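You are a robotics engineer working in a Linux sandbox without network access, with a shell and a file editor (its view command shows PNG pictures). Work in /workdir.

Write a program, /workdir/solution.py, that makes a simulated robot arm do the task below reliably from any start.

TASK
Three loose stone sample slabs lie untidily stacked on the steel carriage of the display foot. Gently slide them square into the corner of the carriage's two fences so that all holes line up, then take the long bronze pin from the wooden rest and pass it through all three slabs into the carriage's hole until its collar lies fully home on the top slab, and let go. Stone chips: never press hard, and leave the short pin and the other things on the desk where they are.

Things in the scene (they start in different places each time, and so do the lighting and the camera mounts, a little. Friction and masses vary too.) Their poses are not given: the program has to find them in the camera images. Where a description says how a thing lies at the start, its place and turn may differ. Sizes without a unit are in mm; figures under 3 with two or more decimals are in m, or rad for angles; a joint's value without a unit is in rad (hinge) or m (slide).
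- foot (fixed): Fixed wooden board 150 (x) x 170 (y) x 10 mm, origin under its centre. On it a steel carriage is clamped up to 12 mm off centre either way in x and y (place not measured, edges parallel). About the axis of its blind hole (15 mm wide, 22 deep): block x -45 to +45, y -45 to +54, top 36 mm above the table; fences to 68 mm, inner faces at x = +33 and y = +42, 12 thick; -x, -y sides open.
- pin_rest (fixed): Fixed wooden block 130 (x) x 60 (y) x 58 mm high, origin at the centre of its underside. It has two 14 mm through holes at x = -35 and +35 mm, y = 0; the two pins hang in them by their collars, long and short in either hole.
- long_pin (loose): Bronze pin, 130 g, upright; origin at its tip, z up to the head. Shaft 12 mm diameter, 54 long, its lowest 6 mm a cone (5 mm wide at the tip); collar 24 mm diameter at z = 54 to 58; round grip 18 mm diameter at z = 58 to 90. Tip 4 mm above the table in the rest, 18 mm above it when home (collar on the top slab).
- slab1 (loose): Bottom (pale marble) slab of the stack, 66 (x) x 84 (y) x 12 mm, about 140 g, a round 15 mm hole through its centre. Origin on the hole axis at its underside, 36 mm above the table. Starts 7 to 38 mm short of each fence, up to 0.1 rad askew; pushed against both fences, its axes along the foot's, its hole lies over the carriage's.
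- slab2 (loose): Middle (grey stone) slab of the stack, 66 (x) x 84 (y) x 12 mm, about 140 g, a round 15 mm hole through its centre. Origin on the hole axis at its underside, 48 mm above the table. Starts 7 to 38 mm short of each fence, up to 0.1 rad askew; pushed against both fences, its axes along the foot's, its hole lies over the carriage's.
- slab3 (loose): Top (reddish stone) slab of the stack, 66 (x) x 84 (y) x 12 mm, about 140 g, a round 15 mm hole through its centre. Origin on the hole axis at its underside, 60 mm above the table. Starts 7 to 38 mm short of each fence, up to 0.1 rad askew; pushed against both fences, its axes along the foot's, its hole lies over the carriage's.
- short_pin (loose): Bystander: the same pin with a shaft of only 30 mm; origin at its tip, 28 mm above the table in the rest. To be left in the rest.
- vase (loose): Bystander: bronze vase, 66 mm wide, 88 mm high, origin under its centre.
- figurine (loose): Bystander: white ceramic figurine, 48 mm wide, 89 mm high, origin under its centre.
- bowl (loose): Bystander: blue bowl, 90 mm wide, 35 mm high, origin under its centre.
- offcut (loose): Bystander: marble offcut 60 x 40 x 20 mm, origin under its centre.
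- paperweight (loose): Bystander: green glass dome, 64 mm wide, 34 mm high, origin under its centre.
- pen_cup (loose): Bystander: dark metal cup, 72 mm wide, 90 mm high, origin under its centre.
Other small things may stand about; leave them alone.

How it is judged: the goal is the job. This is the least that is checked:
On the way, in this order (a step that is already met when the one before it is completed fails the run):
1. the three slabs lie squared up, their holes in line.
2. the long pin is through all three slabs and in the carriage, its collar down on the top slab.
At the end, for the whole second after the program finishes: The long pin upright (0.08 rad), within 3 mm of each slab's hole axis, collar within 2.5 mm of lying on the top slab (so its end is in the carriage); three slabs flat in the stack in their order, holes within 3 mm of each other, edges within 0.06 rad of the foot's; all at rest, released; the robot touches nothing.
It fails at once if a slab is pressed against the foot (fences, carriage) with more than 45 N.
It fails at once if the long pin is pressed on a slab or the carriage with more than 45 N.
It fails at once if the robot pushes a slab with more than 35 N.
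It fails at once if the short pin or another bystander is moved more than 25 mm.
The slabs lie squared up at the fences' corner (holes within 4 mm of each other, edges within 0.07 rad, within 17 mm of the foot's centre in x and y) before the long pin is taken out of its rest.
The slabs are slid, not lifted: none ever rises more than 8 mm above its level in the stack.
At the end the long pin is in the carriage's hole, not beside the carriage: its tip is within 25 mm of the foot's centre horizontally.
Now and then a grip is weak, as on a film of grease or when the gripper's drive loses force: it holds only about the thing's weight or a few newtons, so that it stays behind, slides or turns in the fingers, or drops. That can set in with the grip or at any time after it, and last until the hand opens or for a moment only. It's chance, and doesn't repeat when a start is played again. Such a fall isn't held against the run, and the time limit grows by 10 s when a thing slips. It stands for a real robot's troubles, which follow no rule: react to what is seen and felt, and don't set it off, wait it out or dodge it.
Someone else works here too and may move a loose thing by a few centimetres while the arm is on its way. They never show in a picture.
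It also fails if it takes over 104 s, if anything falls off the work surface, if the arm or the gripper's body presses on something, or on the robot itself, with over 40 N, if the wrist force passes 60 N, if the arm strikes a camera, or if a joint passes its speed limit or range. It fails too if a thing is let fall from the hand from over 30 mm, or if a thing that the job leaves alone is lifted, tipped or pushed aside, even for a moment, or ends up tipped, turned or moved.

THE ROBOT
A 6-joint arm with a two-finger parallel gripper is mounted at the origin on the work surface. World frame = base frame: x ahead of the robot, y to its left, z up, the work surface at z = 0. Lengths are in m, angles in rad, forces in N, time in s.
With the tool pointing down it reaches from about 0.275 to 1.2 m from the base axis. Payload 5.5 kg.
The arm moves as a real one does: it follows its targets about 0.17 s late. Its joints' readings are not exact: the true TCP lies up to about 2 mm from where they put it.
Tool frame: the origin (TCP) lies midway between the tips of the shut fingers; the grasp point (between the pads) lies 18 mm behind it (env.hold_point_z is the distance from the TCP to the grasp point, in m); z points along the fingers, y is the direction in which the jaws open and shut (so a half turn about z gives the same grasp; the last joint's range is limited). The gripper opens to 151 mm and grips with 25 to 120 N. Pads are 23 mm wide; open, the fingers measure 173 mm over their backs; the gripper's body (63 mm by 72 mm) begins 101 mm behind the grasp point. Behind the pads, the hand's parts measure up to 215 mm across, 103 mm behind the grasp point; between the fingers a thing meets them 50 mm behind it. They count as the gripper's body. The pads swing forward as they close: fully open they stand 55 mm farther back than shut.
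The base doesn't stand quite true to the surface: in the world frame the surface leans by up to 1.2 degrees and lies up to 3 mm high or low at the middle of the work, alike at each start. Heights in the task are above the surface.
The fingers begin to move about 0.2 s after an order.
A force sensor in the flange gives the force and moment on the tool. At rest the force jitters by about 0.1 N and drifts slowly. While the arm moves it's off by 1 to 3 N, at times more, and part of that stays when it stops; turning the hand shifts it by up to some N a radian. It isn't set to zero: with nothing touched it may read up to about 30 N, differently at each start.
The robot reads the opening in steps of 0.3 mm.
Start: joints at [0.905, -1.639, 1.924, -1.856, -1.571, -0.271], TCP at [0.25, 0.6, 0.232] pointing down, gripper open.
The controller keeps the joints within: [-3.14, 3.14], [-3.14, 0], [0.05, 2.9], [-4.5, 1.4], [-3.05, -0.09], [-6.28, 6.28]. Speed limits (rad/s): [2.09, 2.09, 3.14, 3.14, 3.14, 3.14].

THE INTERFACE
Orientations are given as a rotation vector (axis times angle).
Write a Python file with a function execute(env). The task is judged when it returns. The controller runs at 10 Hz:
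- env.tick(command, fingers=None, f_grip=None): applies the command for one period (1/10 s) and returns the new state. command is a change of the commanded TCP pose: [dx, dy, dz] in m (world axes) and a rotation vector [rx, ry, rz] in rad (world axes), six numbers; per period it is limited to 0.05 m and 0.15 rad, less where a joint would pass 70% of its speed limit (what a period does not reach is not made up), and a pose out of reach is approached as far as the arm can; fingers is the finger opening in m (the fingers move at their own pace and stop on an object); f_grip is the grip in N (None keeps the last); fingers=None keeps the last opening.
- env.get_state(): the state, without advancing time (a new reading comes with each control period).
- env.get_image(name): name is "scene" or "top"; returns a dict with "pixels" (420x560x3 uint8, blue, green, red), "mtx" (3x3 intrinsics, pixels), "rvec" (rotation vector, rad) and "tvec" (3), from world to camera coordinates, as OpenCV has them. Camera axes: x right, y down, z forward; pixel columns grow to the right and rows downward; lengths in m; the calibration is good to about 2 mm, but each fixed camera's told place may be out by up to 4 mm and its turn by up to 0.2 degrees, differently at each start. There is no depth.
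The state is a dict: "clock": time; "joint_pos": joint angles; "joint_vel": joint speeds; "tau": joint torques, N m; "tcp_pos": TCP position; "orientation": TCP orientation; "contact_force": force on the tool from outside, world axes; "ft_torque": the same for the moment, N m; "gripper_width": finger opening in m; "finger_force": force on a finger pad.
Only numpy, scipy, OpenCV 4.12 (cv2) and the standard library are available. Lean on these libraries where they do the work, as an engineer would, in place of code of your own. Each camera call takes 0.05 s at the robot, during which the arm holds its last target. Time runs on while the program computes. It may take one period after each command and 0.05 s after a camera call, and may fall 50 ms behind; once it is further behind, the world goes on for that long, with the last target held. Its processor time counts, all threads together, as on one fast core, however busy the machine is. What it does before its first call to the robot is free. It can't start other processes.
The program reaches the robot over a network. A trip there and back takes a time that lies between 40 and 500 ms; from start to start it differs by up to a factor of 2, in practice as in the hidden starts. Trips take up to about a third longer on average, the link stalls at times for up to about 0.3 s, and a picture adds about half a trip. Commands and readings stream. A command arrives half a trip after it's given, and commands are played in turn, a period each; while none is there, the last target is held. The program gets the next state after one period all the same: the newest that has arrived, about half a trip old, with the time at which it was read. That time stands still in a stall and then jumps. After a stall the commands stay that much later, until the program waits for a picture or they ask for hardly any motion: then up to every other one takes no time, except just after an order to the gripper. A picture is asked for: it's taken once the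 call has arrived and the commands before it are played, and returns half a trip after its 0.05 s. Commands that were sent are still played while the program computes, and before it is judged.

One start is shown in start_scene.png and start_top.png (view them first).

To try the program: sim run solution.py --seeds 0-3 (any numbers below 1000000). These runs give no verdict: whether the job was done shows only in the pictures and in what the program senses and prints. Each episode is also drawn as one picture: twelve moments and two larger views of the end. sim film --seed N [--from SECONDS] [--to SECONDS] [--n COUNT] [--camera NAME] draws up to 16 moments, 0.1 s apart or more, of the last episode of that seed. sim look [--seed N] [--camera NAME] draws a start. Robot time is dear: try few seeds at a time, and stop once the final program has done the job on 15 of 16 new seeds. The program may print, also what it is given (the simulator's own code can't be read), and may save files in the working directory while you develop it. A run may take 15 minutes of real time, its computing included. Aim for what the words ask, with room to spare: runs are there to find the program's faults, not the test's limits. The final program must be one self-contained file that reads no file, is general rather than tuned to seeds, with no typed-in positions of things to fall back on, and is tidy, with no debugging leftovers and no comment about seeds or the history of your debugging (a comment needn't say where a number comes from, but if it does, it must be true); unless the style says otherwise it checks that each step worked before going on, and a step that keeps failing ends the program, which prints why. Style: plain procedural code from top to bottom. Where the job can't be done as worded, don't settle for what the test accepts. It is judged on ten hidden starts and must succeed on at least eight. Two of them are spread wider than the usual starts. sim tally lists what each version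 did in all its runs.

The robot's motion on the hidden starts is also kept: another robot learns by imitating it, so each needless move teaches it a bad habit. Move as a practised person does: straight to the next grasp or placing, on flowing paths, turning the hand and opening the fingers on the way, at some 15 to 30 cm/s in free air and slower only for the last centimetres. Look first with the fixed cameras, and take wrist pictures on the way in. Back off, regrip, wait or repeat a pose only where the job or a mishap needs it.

View /workdir/start_scene.png

View /workdir/start_top.png

```bash
cd /workdir; ls -la; sim --help; sim run --help; sim look --help; sim film --help; nproc; python3 -V
```

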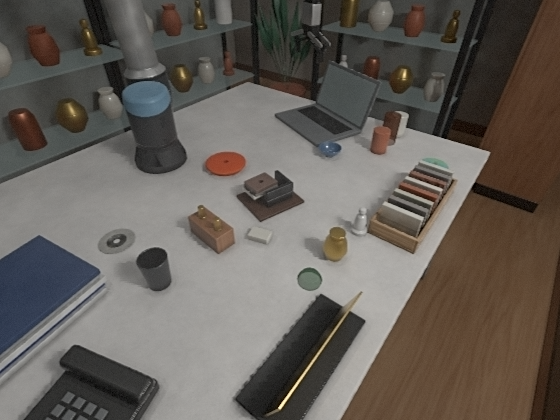

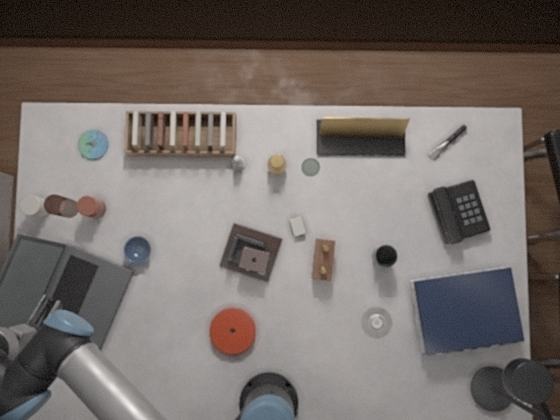

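```text
total 656
drwxr-xr-x  3 agent agent   4096 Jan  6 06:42 .
drwxr-xr-x 23 root  root    4096 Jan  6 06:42 ..
drwxr-xr-x  2 agent agent   4096 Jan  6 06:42 pics
-rw-r--r--  1 agent agent 328076 Jan  1  1970 start_scene.png
-rw-r--r--  1 agent agent 325080 Jan  1  1970 start_top.png
usage: sim [-h] {run,look,film,tally} ...

positional arguments:
  {run,look,film,tally}

options:
  -h, --help            show this help message and exit
usage: sim run [-h] [--seeds SEEDS] [--film] program

positional arguments:
  program

options:
  -h, --help     show this help message and exit
  --seeds SEEDS
  --film
usage: sim look [-h] [--seed SEED] [--camera CAMERA]

options:
  -h, --help       show this help message and exit
  --seed SEED
  --camera CAMERA
usage: sim film [-h] [--seed SEED] [--from START] [--to STOP] [--n N]
                [--camera CAMERA]

options:
  -h, --help       show this help message and exit
  --seed SEED
  --from START
  --to STOP
  --n N
  --camera CAMERA
4
Python 3.13.15
```

```bash
cd /workdir; sim look --seed 1; sim look --seed 2 --camera top; ls -la pics; sim tally; python3 -c "
import cv2,scipy,numpy;print(cv2.__version__,scipy.__version__,numpy.__version__)
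a=cv2.imread('start_top.png')[200:310,205:355];b=cv2.imread('start_scene.png')[155:265,170:320]
import numpy as np
cv2.imwrite('z.png',np.vstack([cv2.resize(i,None,fx=7,fy=7,interpolation=cv2.INTER_CUBIC) for i in (a,b)]))"; pip list 2>/dev/null
```

View /workdir/z.png

```text
picture: /workdir/pics/look_1.png
picture: /workdir/pics/look_2.png
total 652
drwxr-xr-x 2 agent agent   4096 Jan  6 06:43 .
drwxr-xr-x 3 agent agent   4096 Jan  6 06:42 ..
-rw-r--r-- 1 agent agent 335833 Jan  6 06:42 look_1.png
-rw-r--r-- 1 agent agent 319784 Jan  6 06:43 look_2.png
no runs yet
4.12.0 1.16.1 2.3.5
```

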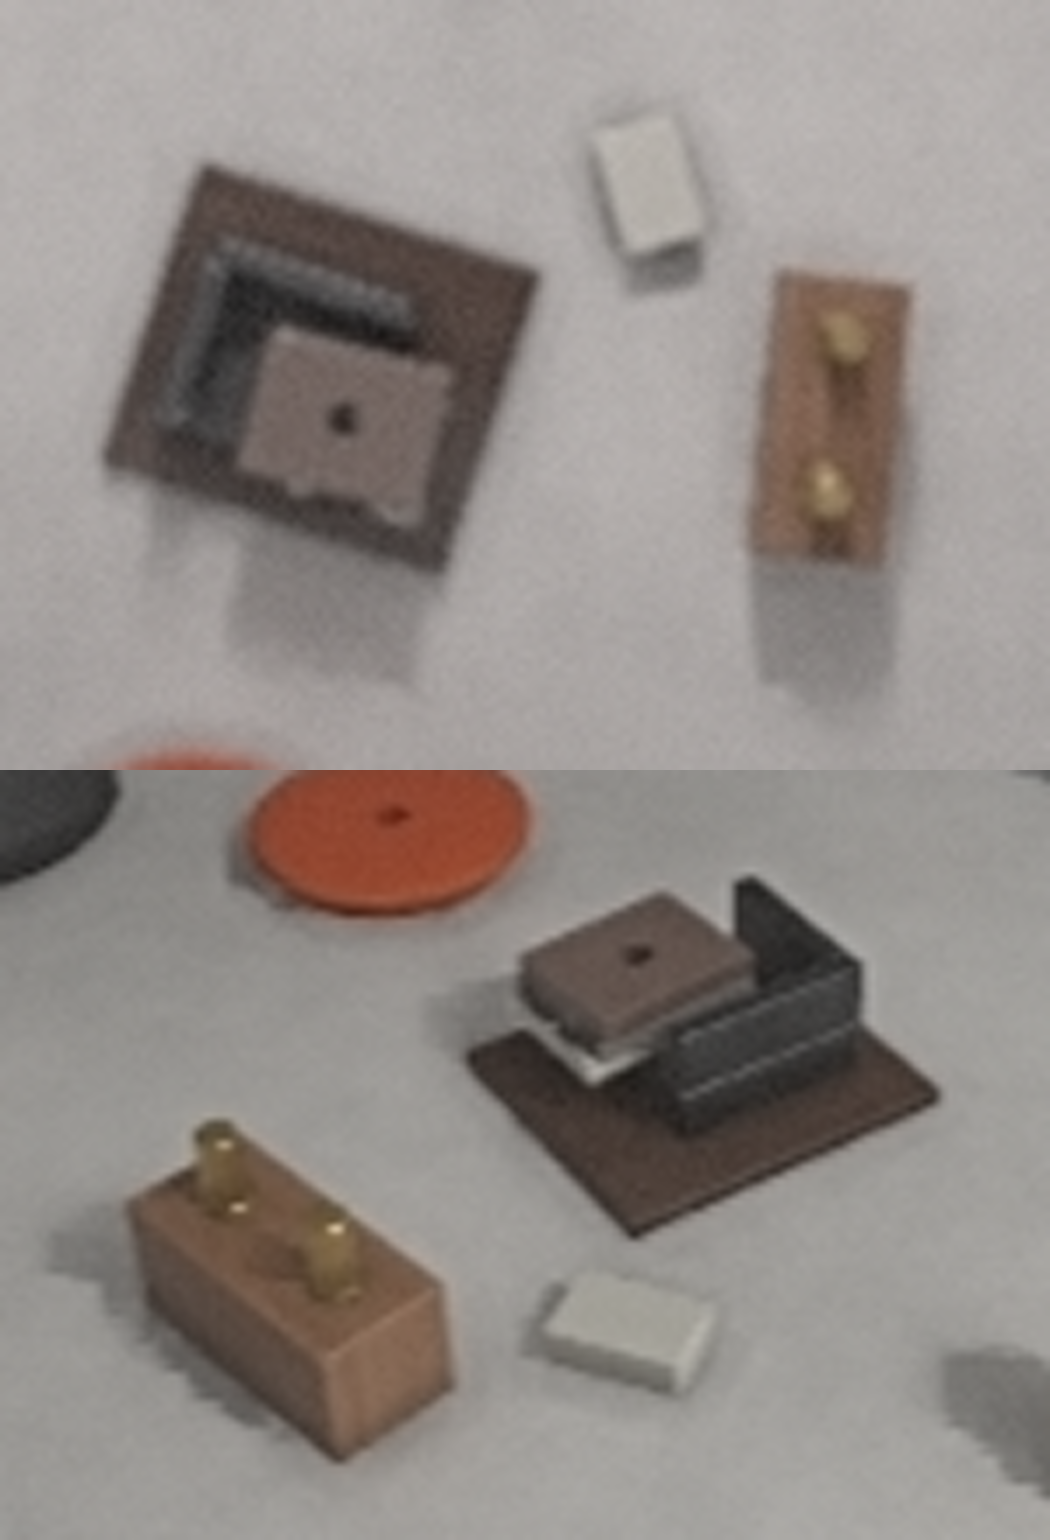

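```bash
cd /workdir; mkdir -p data; cat > cap.py <<'E'
import numpy as np, pickle, time, os
def execute(env):
    s=env.get_state(); print(s, env.hold_point_z, [a for a in dir(env) if not a.startswith('_')])
    d={'state':s,'top':[],'scene':[]}
    for i in range(6):
        for n in('top','scene'):
            d[n].append(env.get_image(n))
    print(env.get_state()['clock'])
    for n in ('top','scene'): print({k:v for k,v in d[n][0].items() if k!='pixels'})
    k=len(os.listdir('/workdir/data'))
    pickle.dump(d,open('/workdir/data/c%d.pkl'%time.time_ns(),'wb'))
E
time sim run cap.py --seeds 0-5; ls data pics
```

```text
seed 0: ran (3.89 s)
  peaks (forces smoothed over 0.04 s; joint_speed as a share of its limit): {'wrist_N': 0.03, 'joint_speed': 0.0}
  printed:
    {'clock': 0.0, 'joint_pos': array([ 0.90497241, -1.63871526,  1.92425289, -1.85628961, -1.57080056,
           -0.27107195]), 'joint_vel': array([ 4.11816917e-04, -2.29056824e-04, -7.60297669e-04, -6.58169228e-04,
           -3.14866296e-04, -2.50516199e-06]), 'tau': array([-2.35237447e-01, -4.06218456e+01, -4.71272058e+01, -4.57469958e+00,
           -4.59503918e-02,  2.19689269e-02]), 'tcp_pos': array([0.25001191, 0.59997627, 0.23198386]), 'orientation': array([ 2.61391413e+00,  1.74268334e+00, -6.41192633e-05]), 'contact_force': array([ 3.44856243,  5.94666079, -9.9171846 ]), 'ft_torque': array([ 0.1443396 , -0.19327041, -0.064872  ]), 'finger_force': 0.0, 'gripper_width': 0.150696} 0.018 ['Unreachable', 'get_image', 'get_state', 'hold_point_z', 'tick']
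    2.5417
    {'mtx': array([[509.80638641,   0.        , 277.03475789],
           [  0.        , 509.80638641, 214.87085468],
           [  0.        ,   0.        ,   1.        ]]), 'rvec': array([ 2.16450856, -2.17809598,  0.09235886]), 'tvec': array([-0.0356198 ,  0.60754065,  1.63661598])}
    {'mtx': array([[335.87643324,   0.        , 277.03050584],
           [  0.        , 335.87643324, 206.63687243],
           [  0.        ,   0.        ,   1.        ]]), 'rvec': array([ 2.17778833,  0.7117375 , -0.32968132]), 'tvec': array([-0.46350147, -0.19413275,  1.28721684])}
seed 1: ran (3.81 s)
  peaks (forces smoothed over 0.04 s; joint_speed as a share of its limit): {'wrist_N': 0.03, 'joint_speed': 0.0}
  printed:
    {'clock': 0.0, 'joint_pos': array([ 0.90500594, -1.63868453,  1.92420612, -1.85632299, -1.57079108,
           -0.27098326]), 'joint_vel': array([-0.00024872,  0.00023658, -0.00061942, -0.00030038,  0.00152321,
            0.00083094]), 'tau': array([-2.23366634e-01, -4.06936284e+01, -4.71001124e+01, -4.56657010e+00,
            1.45406318e-02,  5.10491734e-02]), 'tcp_pos': array([0.25001422, 0.60001933, 0.23199985]), 'orientation': array([-2.61397158e+00, -1.74261751e+00, -4.98965845e-06]), 'contact_force': array([ 0.69728144, -6.15500848, -2.57038978]), 'ft_torque': array([-0.05713354,  0.02847537, -0.07041452]), 'finger_force': 0.0, 'gripper_width': 0.150696} 0.018 ['Unreachable', 'get_image', 'get_state', 'hold_point_z', 'tick']
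    2.4583
    {'mtx': array([[509.80638641,   0.        , 277.03475789],
           [  0.        , 509.80638641, 214.87085468],
           [  0.        ,   0.        ,   1.        ]]), 'rvec': array([ 2.14403962, -2.18895709,  0.09555457]), 'tvec': array([-0.01316308,  0.60534583,  1.65693912])}
    {'mtx': array([[335.87643324,   0.        , 277.03050584],
           [  0.        , 335.87643324, 206.63687243],
           [  0.        ,   0.        ,   1.        ]]), 'rvec': array([ 2.13784325,  0.68273124, -0.32778594]), 'tvec': array([-0.47395393, -0.17350428,  1.27957918])}
seed 2: ran (3.83 s)
  peaks (forces smoothed over 0.04 s; joint_speed as a share of its limit): {'wrist_N': 0.03, 'joint_speed': 0.0}
  printed:
    {'clock': 0.0, 'joint_pos': array([ 0.90505108, -1.63868338,  1.92422769, -1.85629274, -1.57082757,
           -0.27095636]), 'joint_vel': array([-3.67839483e-04, -3.59797963e-04,  8.03683380e-04,  8.40112439e-05,
            1.06037475e-03, -7.04865214e-04]), 'tau': array([-2.35040795e-01, -4.07418815e+01, -4.71293450e+01, -4.57579086e+00,
           -4.09832673e-02, -3.93594634e-02]), 'tcp_pos': array([0.24998371, 0.60000264, 0.2319811 ]), 'orientation': array([ 2.61392403e+00,  1.74262023e+00, -5.61939782e-05]), 'contact_force': array([-0.26393274, -1.94595894, -8.63996634]), 'ft_torque': array([ 0.07732917,  0.11596815, -0.02737567]), 'finger_force': 0.0, 'gripper_width': 0.150696} 0.018 ['Unreachable', 'get_image', 'get_state', 'hold_point_z', 'tick']
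    2.4833
    {'mtx': array([[509.80638641,   0.        , 277.03475789],
           [  0.        , 509.80638641, 214.87085468],
           [  0.        ,   0.        ,   1.        ]]), 'rvec': array([ 2.19440825, -2.16060646,  0.11513485]), 'tvec': array([-0.04836571,  0.60975087,  1.66019497])}
    {'mtx': array([[335.87643324,   0.        , 277.03050584],
           [  0.        , 335.87643324, 206.63687243],
           [  0.        ,   0.        ,   1.        ]]), 'rvec': array([ 2.18277955,  0.70787501, -0.35542619]), 'tvec': array([-0.46254031, -0.20296239,  1.29353323])}
seed 3: ran (4.05 s)
  peaks (forces smoothed over 0.04 s; joint_speed as a share of its limit): {'wrist_N': 0.03, 'joint_speed': 0.0}
  printed:
    {'clock': 0.0, 'joint_pos': array([ 0.90501856, -1.63868941,  1.9241942 , -1.85629655, -1.57074595,
           -0.27100093]), 'joint_vel': array([-0.00052515,  0.00054545,  0.00030079,  0.00027415,  0.00029289,
           -0.00048055]), 'tau': array([-2.80857304e-01, -4.08229516e+01, -4.71416775e+01, -4.51437669e+00,
           -1.51515115e-02, -7.77775988e-03]), 'tcp_pos': array([0.24998991, 0.60003038, 0.2320077 ]), 'orientation': array([-2.61391201e+00, -1.74263496e+00,  3.14796537e-05]), 'contact_force': array([2.95457961, 0.31513707, 0.91465736]), 'ft_torque': array([ 0.00412446, -0.04106902, -0.01399237]), 'finger_force': 0.0, 'gripper_width': 0.150696} 0.018 ['Unreachable', 'get_image', 'get_state', 'hold_point_z', 'tick']
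    2.6917
    {'mtx': array([[509.80638641,   0.        , 277.03475789],
           [  0.        , 509.80638641, 214.87085468],
           [  0.        ,   0.        ,   1.        ]]), 'rvec': array([ 2.201425  , -2.15192558,  0.06473579]), 'tvec': array([-0.02691565,  0.58736712,  1.67381611])}
    {'mtx': array([[335.87643324,   0.        , 277.03050584],
           [  0.        , 335.87643324, 206.63687243],
           [  0.        ,   0.        ,   1.        ]]), 'rvec': array([ 2.17217344,  0.71359746, -0.34046728]), 'tvec': array([-0.46166233, -0.20756527,  1.30017905])}
seed 4: ran (4.22 s)
  peaks (forces smoothed over 0.04 s; joint_speed as a share of its limit): {'wrist_N': 0.03, 'joint_speed': 0.0}
  printed:
    {'clock': 0.0, 'joint_pos': array([ 0.90501385, -1.63868311,  1.92421822, -1.85626966, -1.57078409,
           -0.27100321]), 'joint_vel': array([-1.70232596e-04,  2.94385693e-04, -7.54325167e-05, -6.86994367e-04,
            4.07227969e-05,  2.24709602e-04]), 'tau': array([-2.44587450e-01, -4.07843547e+01, -4.71419227e+01, -4.55408260e+00,
           -8.99389530e-02, -2.98831476e-02]), 'tcp_pos': array([0.24998997, 0.60000099, 0.23198449]), 'orientation': array([ 2.61394642e+00,  1.74265332e+00, -9.81896103e-05]), 'contact_force': array([-7.72414552, -0.94351406, -2.16544321]), 'ft_torque': array([-0.00323416,  0.23886407, -0.08001194]), 'finger_force': 0.0, 'gripper_width': 0.150696} 0.018 ['Unreachable', 'get_image', 'get_state', 'hold_point_z', 'tick']
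    2.85
    {'mtx': array([[509.80638641,   0.        , 277.03475789],
           [  0.        , 509.80638641, 214.87085468],
           [  0.        ,   0.        ,   1.        ]]), 'rvec': array([ 2.17460852, -2.14784374,  0.08872303]), 'tvec': array([-0.02889836,  0.60942734,  1.66007053])}
    {'mtx': array([[335.87643324,   0.        , 277.03050584],
           [  0.        , 335.87643324, 206.63687243],
           [  0.        ,   0.        ,   1.        ]]), 'rvec': array([ 2.14720818,  0.71999782, -0.36002993]), 'tvec': array([-0.45583642, -0.1672498 ,  1.29298245])}
seed 5: ran (3.82 s)
  peaks (forces smoothed over 0.04 s; joint_speed as a share of its limit): {'wrist_N': 0.03, 'joint_speed': 0.0}
  printed:
    {'clock': 0.0, 'joint_pos': array([ 0.90502108, -1.63871867,  1.9242095 , -1.85634768, -1.57077772,
           -0.27104535]), 'joint_vel': array([ 1.93718126e-04,  1.07628777e-03, -2.69423787e-04, -1.11317033e-03,
            7.75984322e-04, -1.75236647e-05]), 'tau': array([-2.39172763e-01, -4.08846838e+01, -4.71967522e+01, -4.52885194e+00,
           -1.04631193e-01,  2.55578453e-02]), 'tcp_pos': array([0.25000479, 0.60003132, 0.23202194]), 'orientation': array([-2.61387934e+00, -1.74270180e+00, -8.12225800e-05]), 'contact_force': array([ 1.07730255, -6.89131515, -1.44996679]), 'ft_torque': array([-0.41940253, -0.1267647 ,  0.28156972]), 'finger_force': 0.0, 'gripper_width': 0.150696} 0.018 ['Unreachable', 'get_image', 'get_state', 'hold_point_z', 'tick']
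    2.4667
    {'mtx': array([[509.80638641,   0.        , 277.03475789],
           [  0.        , 509.80638641, 214.87085468],
           [  0.        ,   0.        ,   1.        ]]), 'rvec': array([ 2.16247634, -2.19434621,  0.1006502 ]), 'tvec': array([-0.02744808,  0.59688359,  1.65310645])}
    {'mtx': array([[335.87643324,   0.        , 277.03050584],
           [  0.        , 335.87643324, 206.63687243],
           [  0.        ,   0.        ,   1.        ]]), 'rvec': array([ 2.15712651,  0.70291382, -0.31434067]), 'tvec': array([-0.47965092, -0.19081816,  1.28556306])}
6 run
data:
c1799217810876612576.pkl
c1799217810908854319.pkl
c1799217811693607247.pkl
c1799217811707689559.pkl
c1799217817963028617.pkl
c1799217818515566208.pkl

pics:
look_1.png
look_2.png

real	0m15.532s
user	0m0.017s
sys	0m0.009s
```

```bash
cd /workdir; cat > v.py <<'E'
import pickle,glob,cv2,numpy as np
fs=sorted(glob.glob('data/c*.pkl'))
rows=[]
for f in fs:
    d=pickle.load(open(f,'rb'))
    r=[]
    for n in('top','scene'):
        im=np.mean([x['pixels'] for x in d[n]],0).astype(np.uint8)
        c=d[n][0]
        p=cv2.projectPoints(np.array([[.55,-.05,.03]]),c['rvec'],c['tvec'],c['mtx'],None)[0].ravel().astype(int)
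        r.append(cv2.resize(im[p[1]-65:p[1]+65,p[0]-100:p[0]+100],None,fx=4.5,fy=4.5,interpolation=cv2.INTER_CUBIC))
        R=cv2.Rodrigues(c['rvec'])[0];print(n,-R.T@c['tvec'], np.std([x['pixels'] for x in d[n]],0).mean())
    rows.append(np.hstack(r))
cv2.imwrite('z.png',np.vstack(rows[:3]));cv2.imwrite('z2.png',np.vstack(rows[3:]))
E
python3 v.py
```

View /workdir/z.png

View /workdir/z2.png

```text
top [ 0.44972019 -0.02247074  1.71103171] 2.171791211373053
scene [ 1.04848427 -0.61913143  0.66762452] 1.7012366235873038
top [ 0.44002667 -0.04035755  1.70786764] 1.9785838486283662
scene [ 1.03032785 -0.6454807   0.64330252] 1.6559878511542896
top [ 0.46298948 -0.03940332  1.71215451] 1.9894355476124799
scene [ 1.04706331 -0.63503241  0.66863539] 1.579443573023954
top [ 0.45493233 -0.04999329  1.68505891] 1.8970267871449207
scene [ 1.0286036  -0.62377518  0.67994669] 1.6335672379959962
top [ 0.44889336 -0.02779269  1.69926651] 2.0580192241366064
scene [ 1.03390631 -0.63713737  0.66651532] 1.676467857797537
top [ 0.44069609 -0.05320376  1.71202432] 1.9450031046566538
scene [ 1.0448374  -0.60932762  0.66678152] 1.6516177092515811
```

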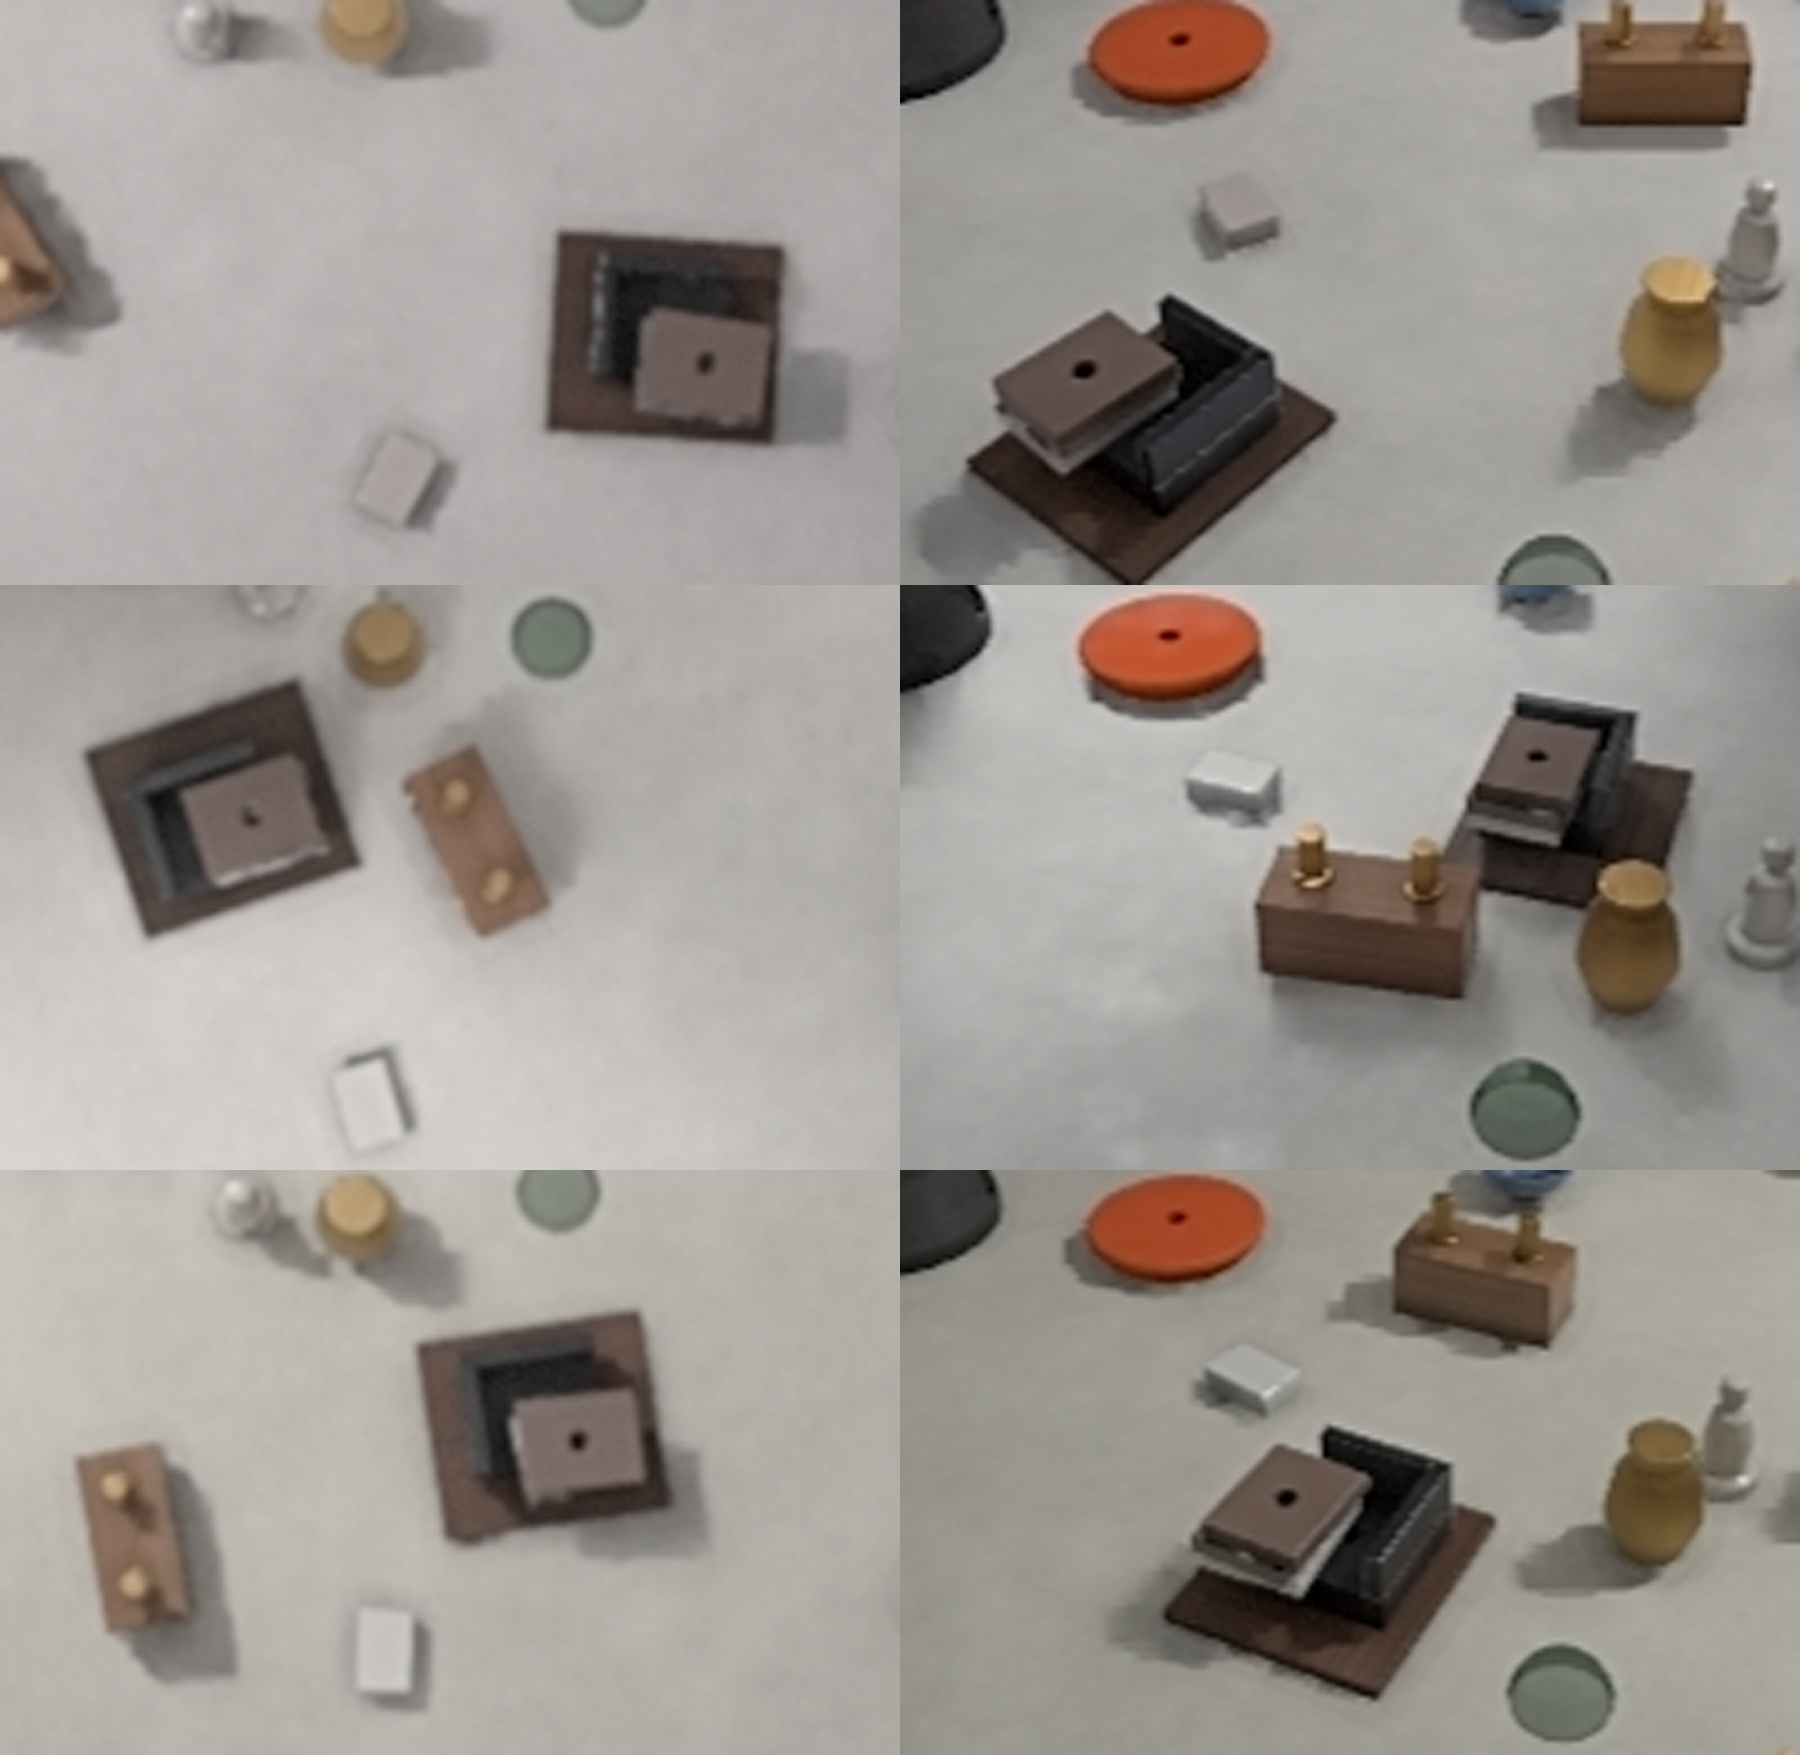

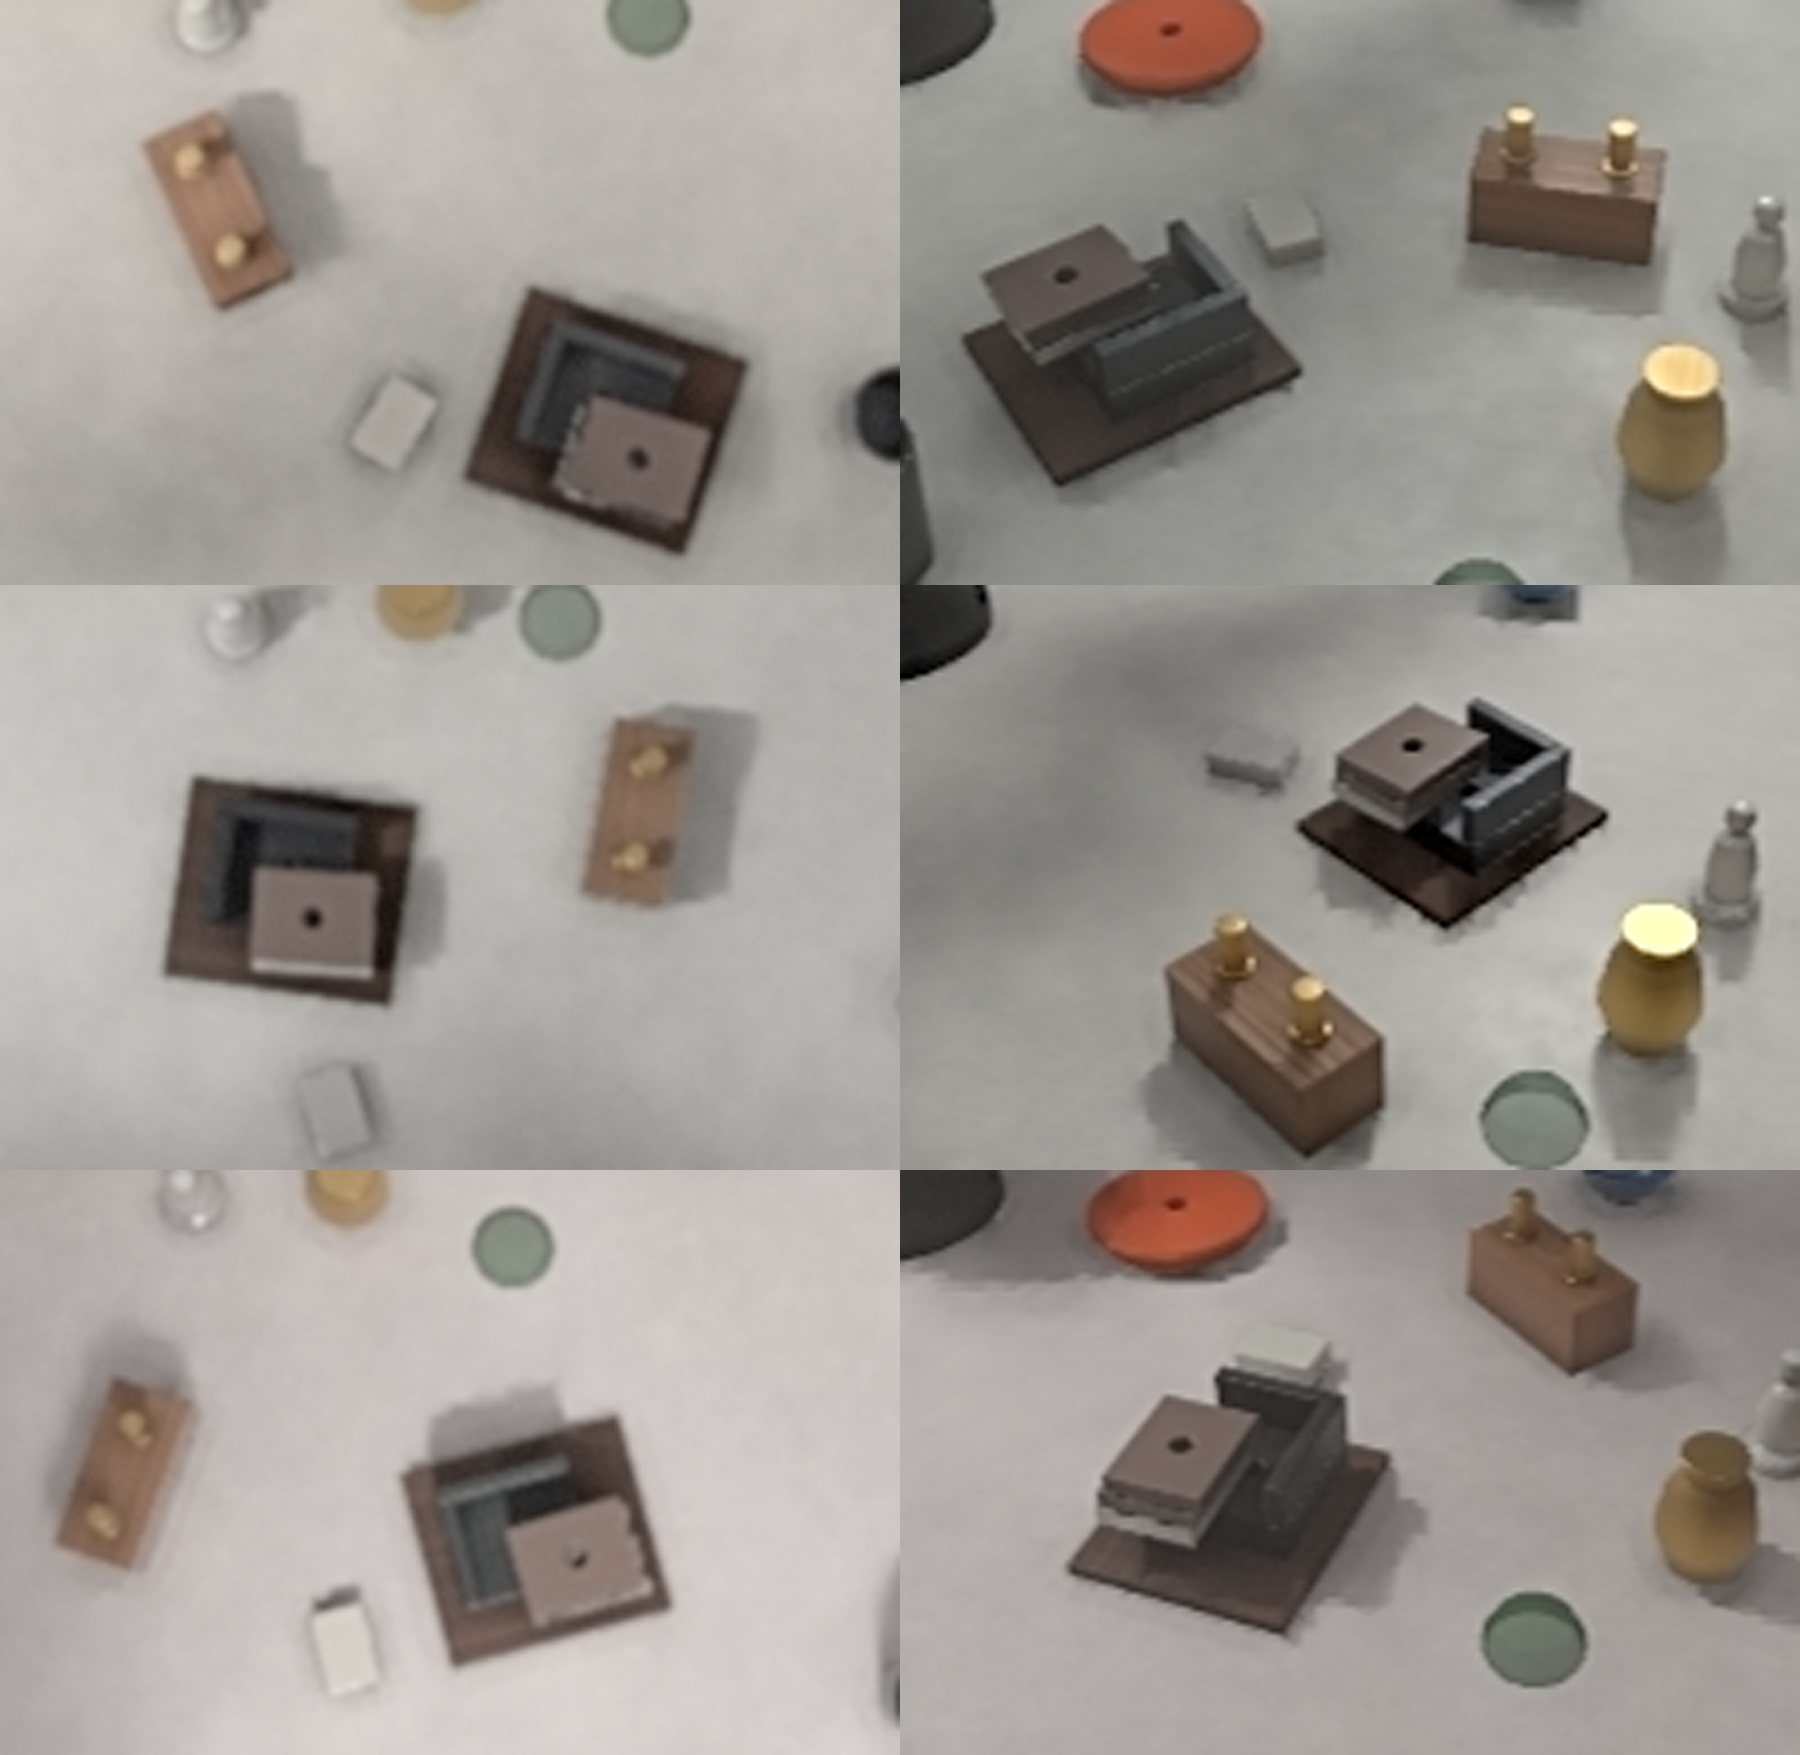

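```bash
cd /workdir; cat > ren.py <<'E'
import pickle,glob,os,cv2,numpy as np
T=[-0.0356198,-0.01316308,-0.04836571,-0.02691565,-0.02889836,-0.02744808]
for f in glob.glob('data/c*.pkl'):
    d=pickle.load(open(f,'rb'));k=np.argmin(np.abs(np.array(T)-d['top'][0]['tvec'][0]));os.rename(f,f'data/s{k}.pkl')
out=[]
for k in range(4):
    c=pickle.load(open(f'data/s{k}.pkl','rb'))['top'][0]
    im=cv2.resize(c['pixels'],None,fx=1.7,fy=1.7)
    for x in np.arange(.2,1.01,.1):
        for y in np.arange(-.6,.61,.1):
            p=cv2.projectPoints(np.array([[x,y,0.]]),c['rvec'],c['tvec'],c['mtx'],None)[0].ravel()*1.7
            cv2.circle(im,tuple(p.astype(int)),3 if abs(y)<.01 or abs(x-.5)<.01 else 1,(0,0,255),-1)
    out.append(im)
cv2.imwrite('z.png',np.vstack([np.hstack(out[:2]),np.hstack(out[2:])]))
E
python3 ren.py
```

View /workdir/z.png

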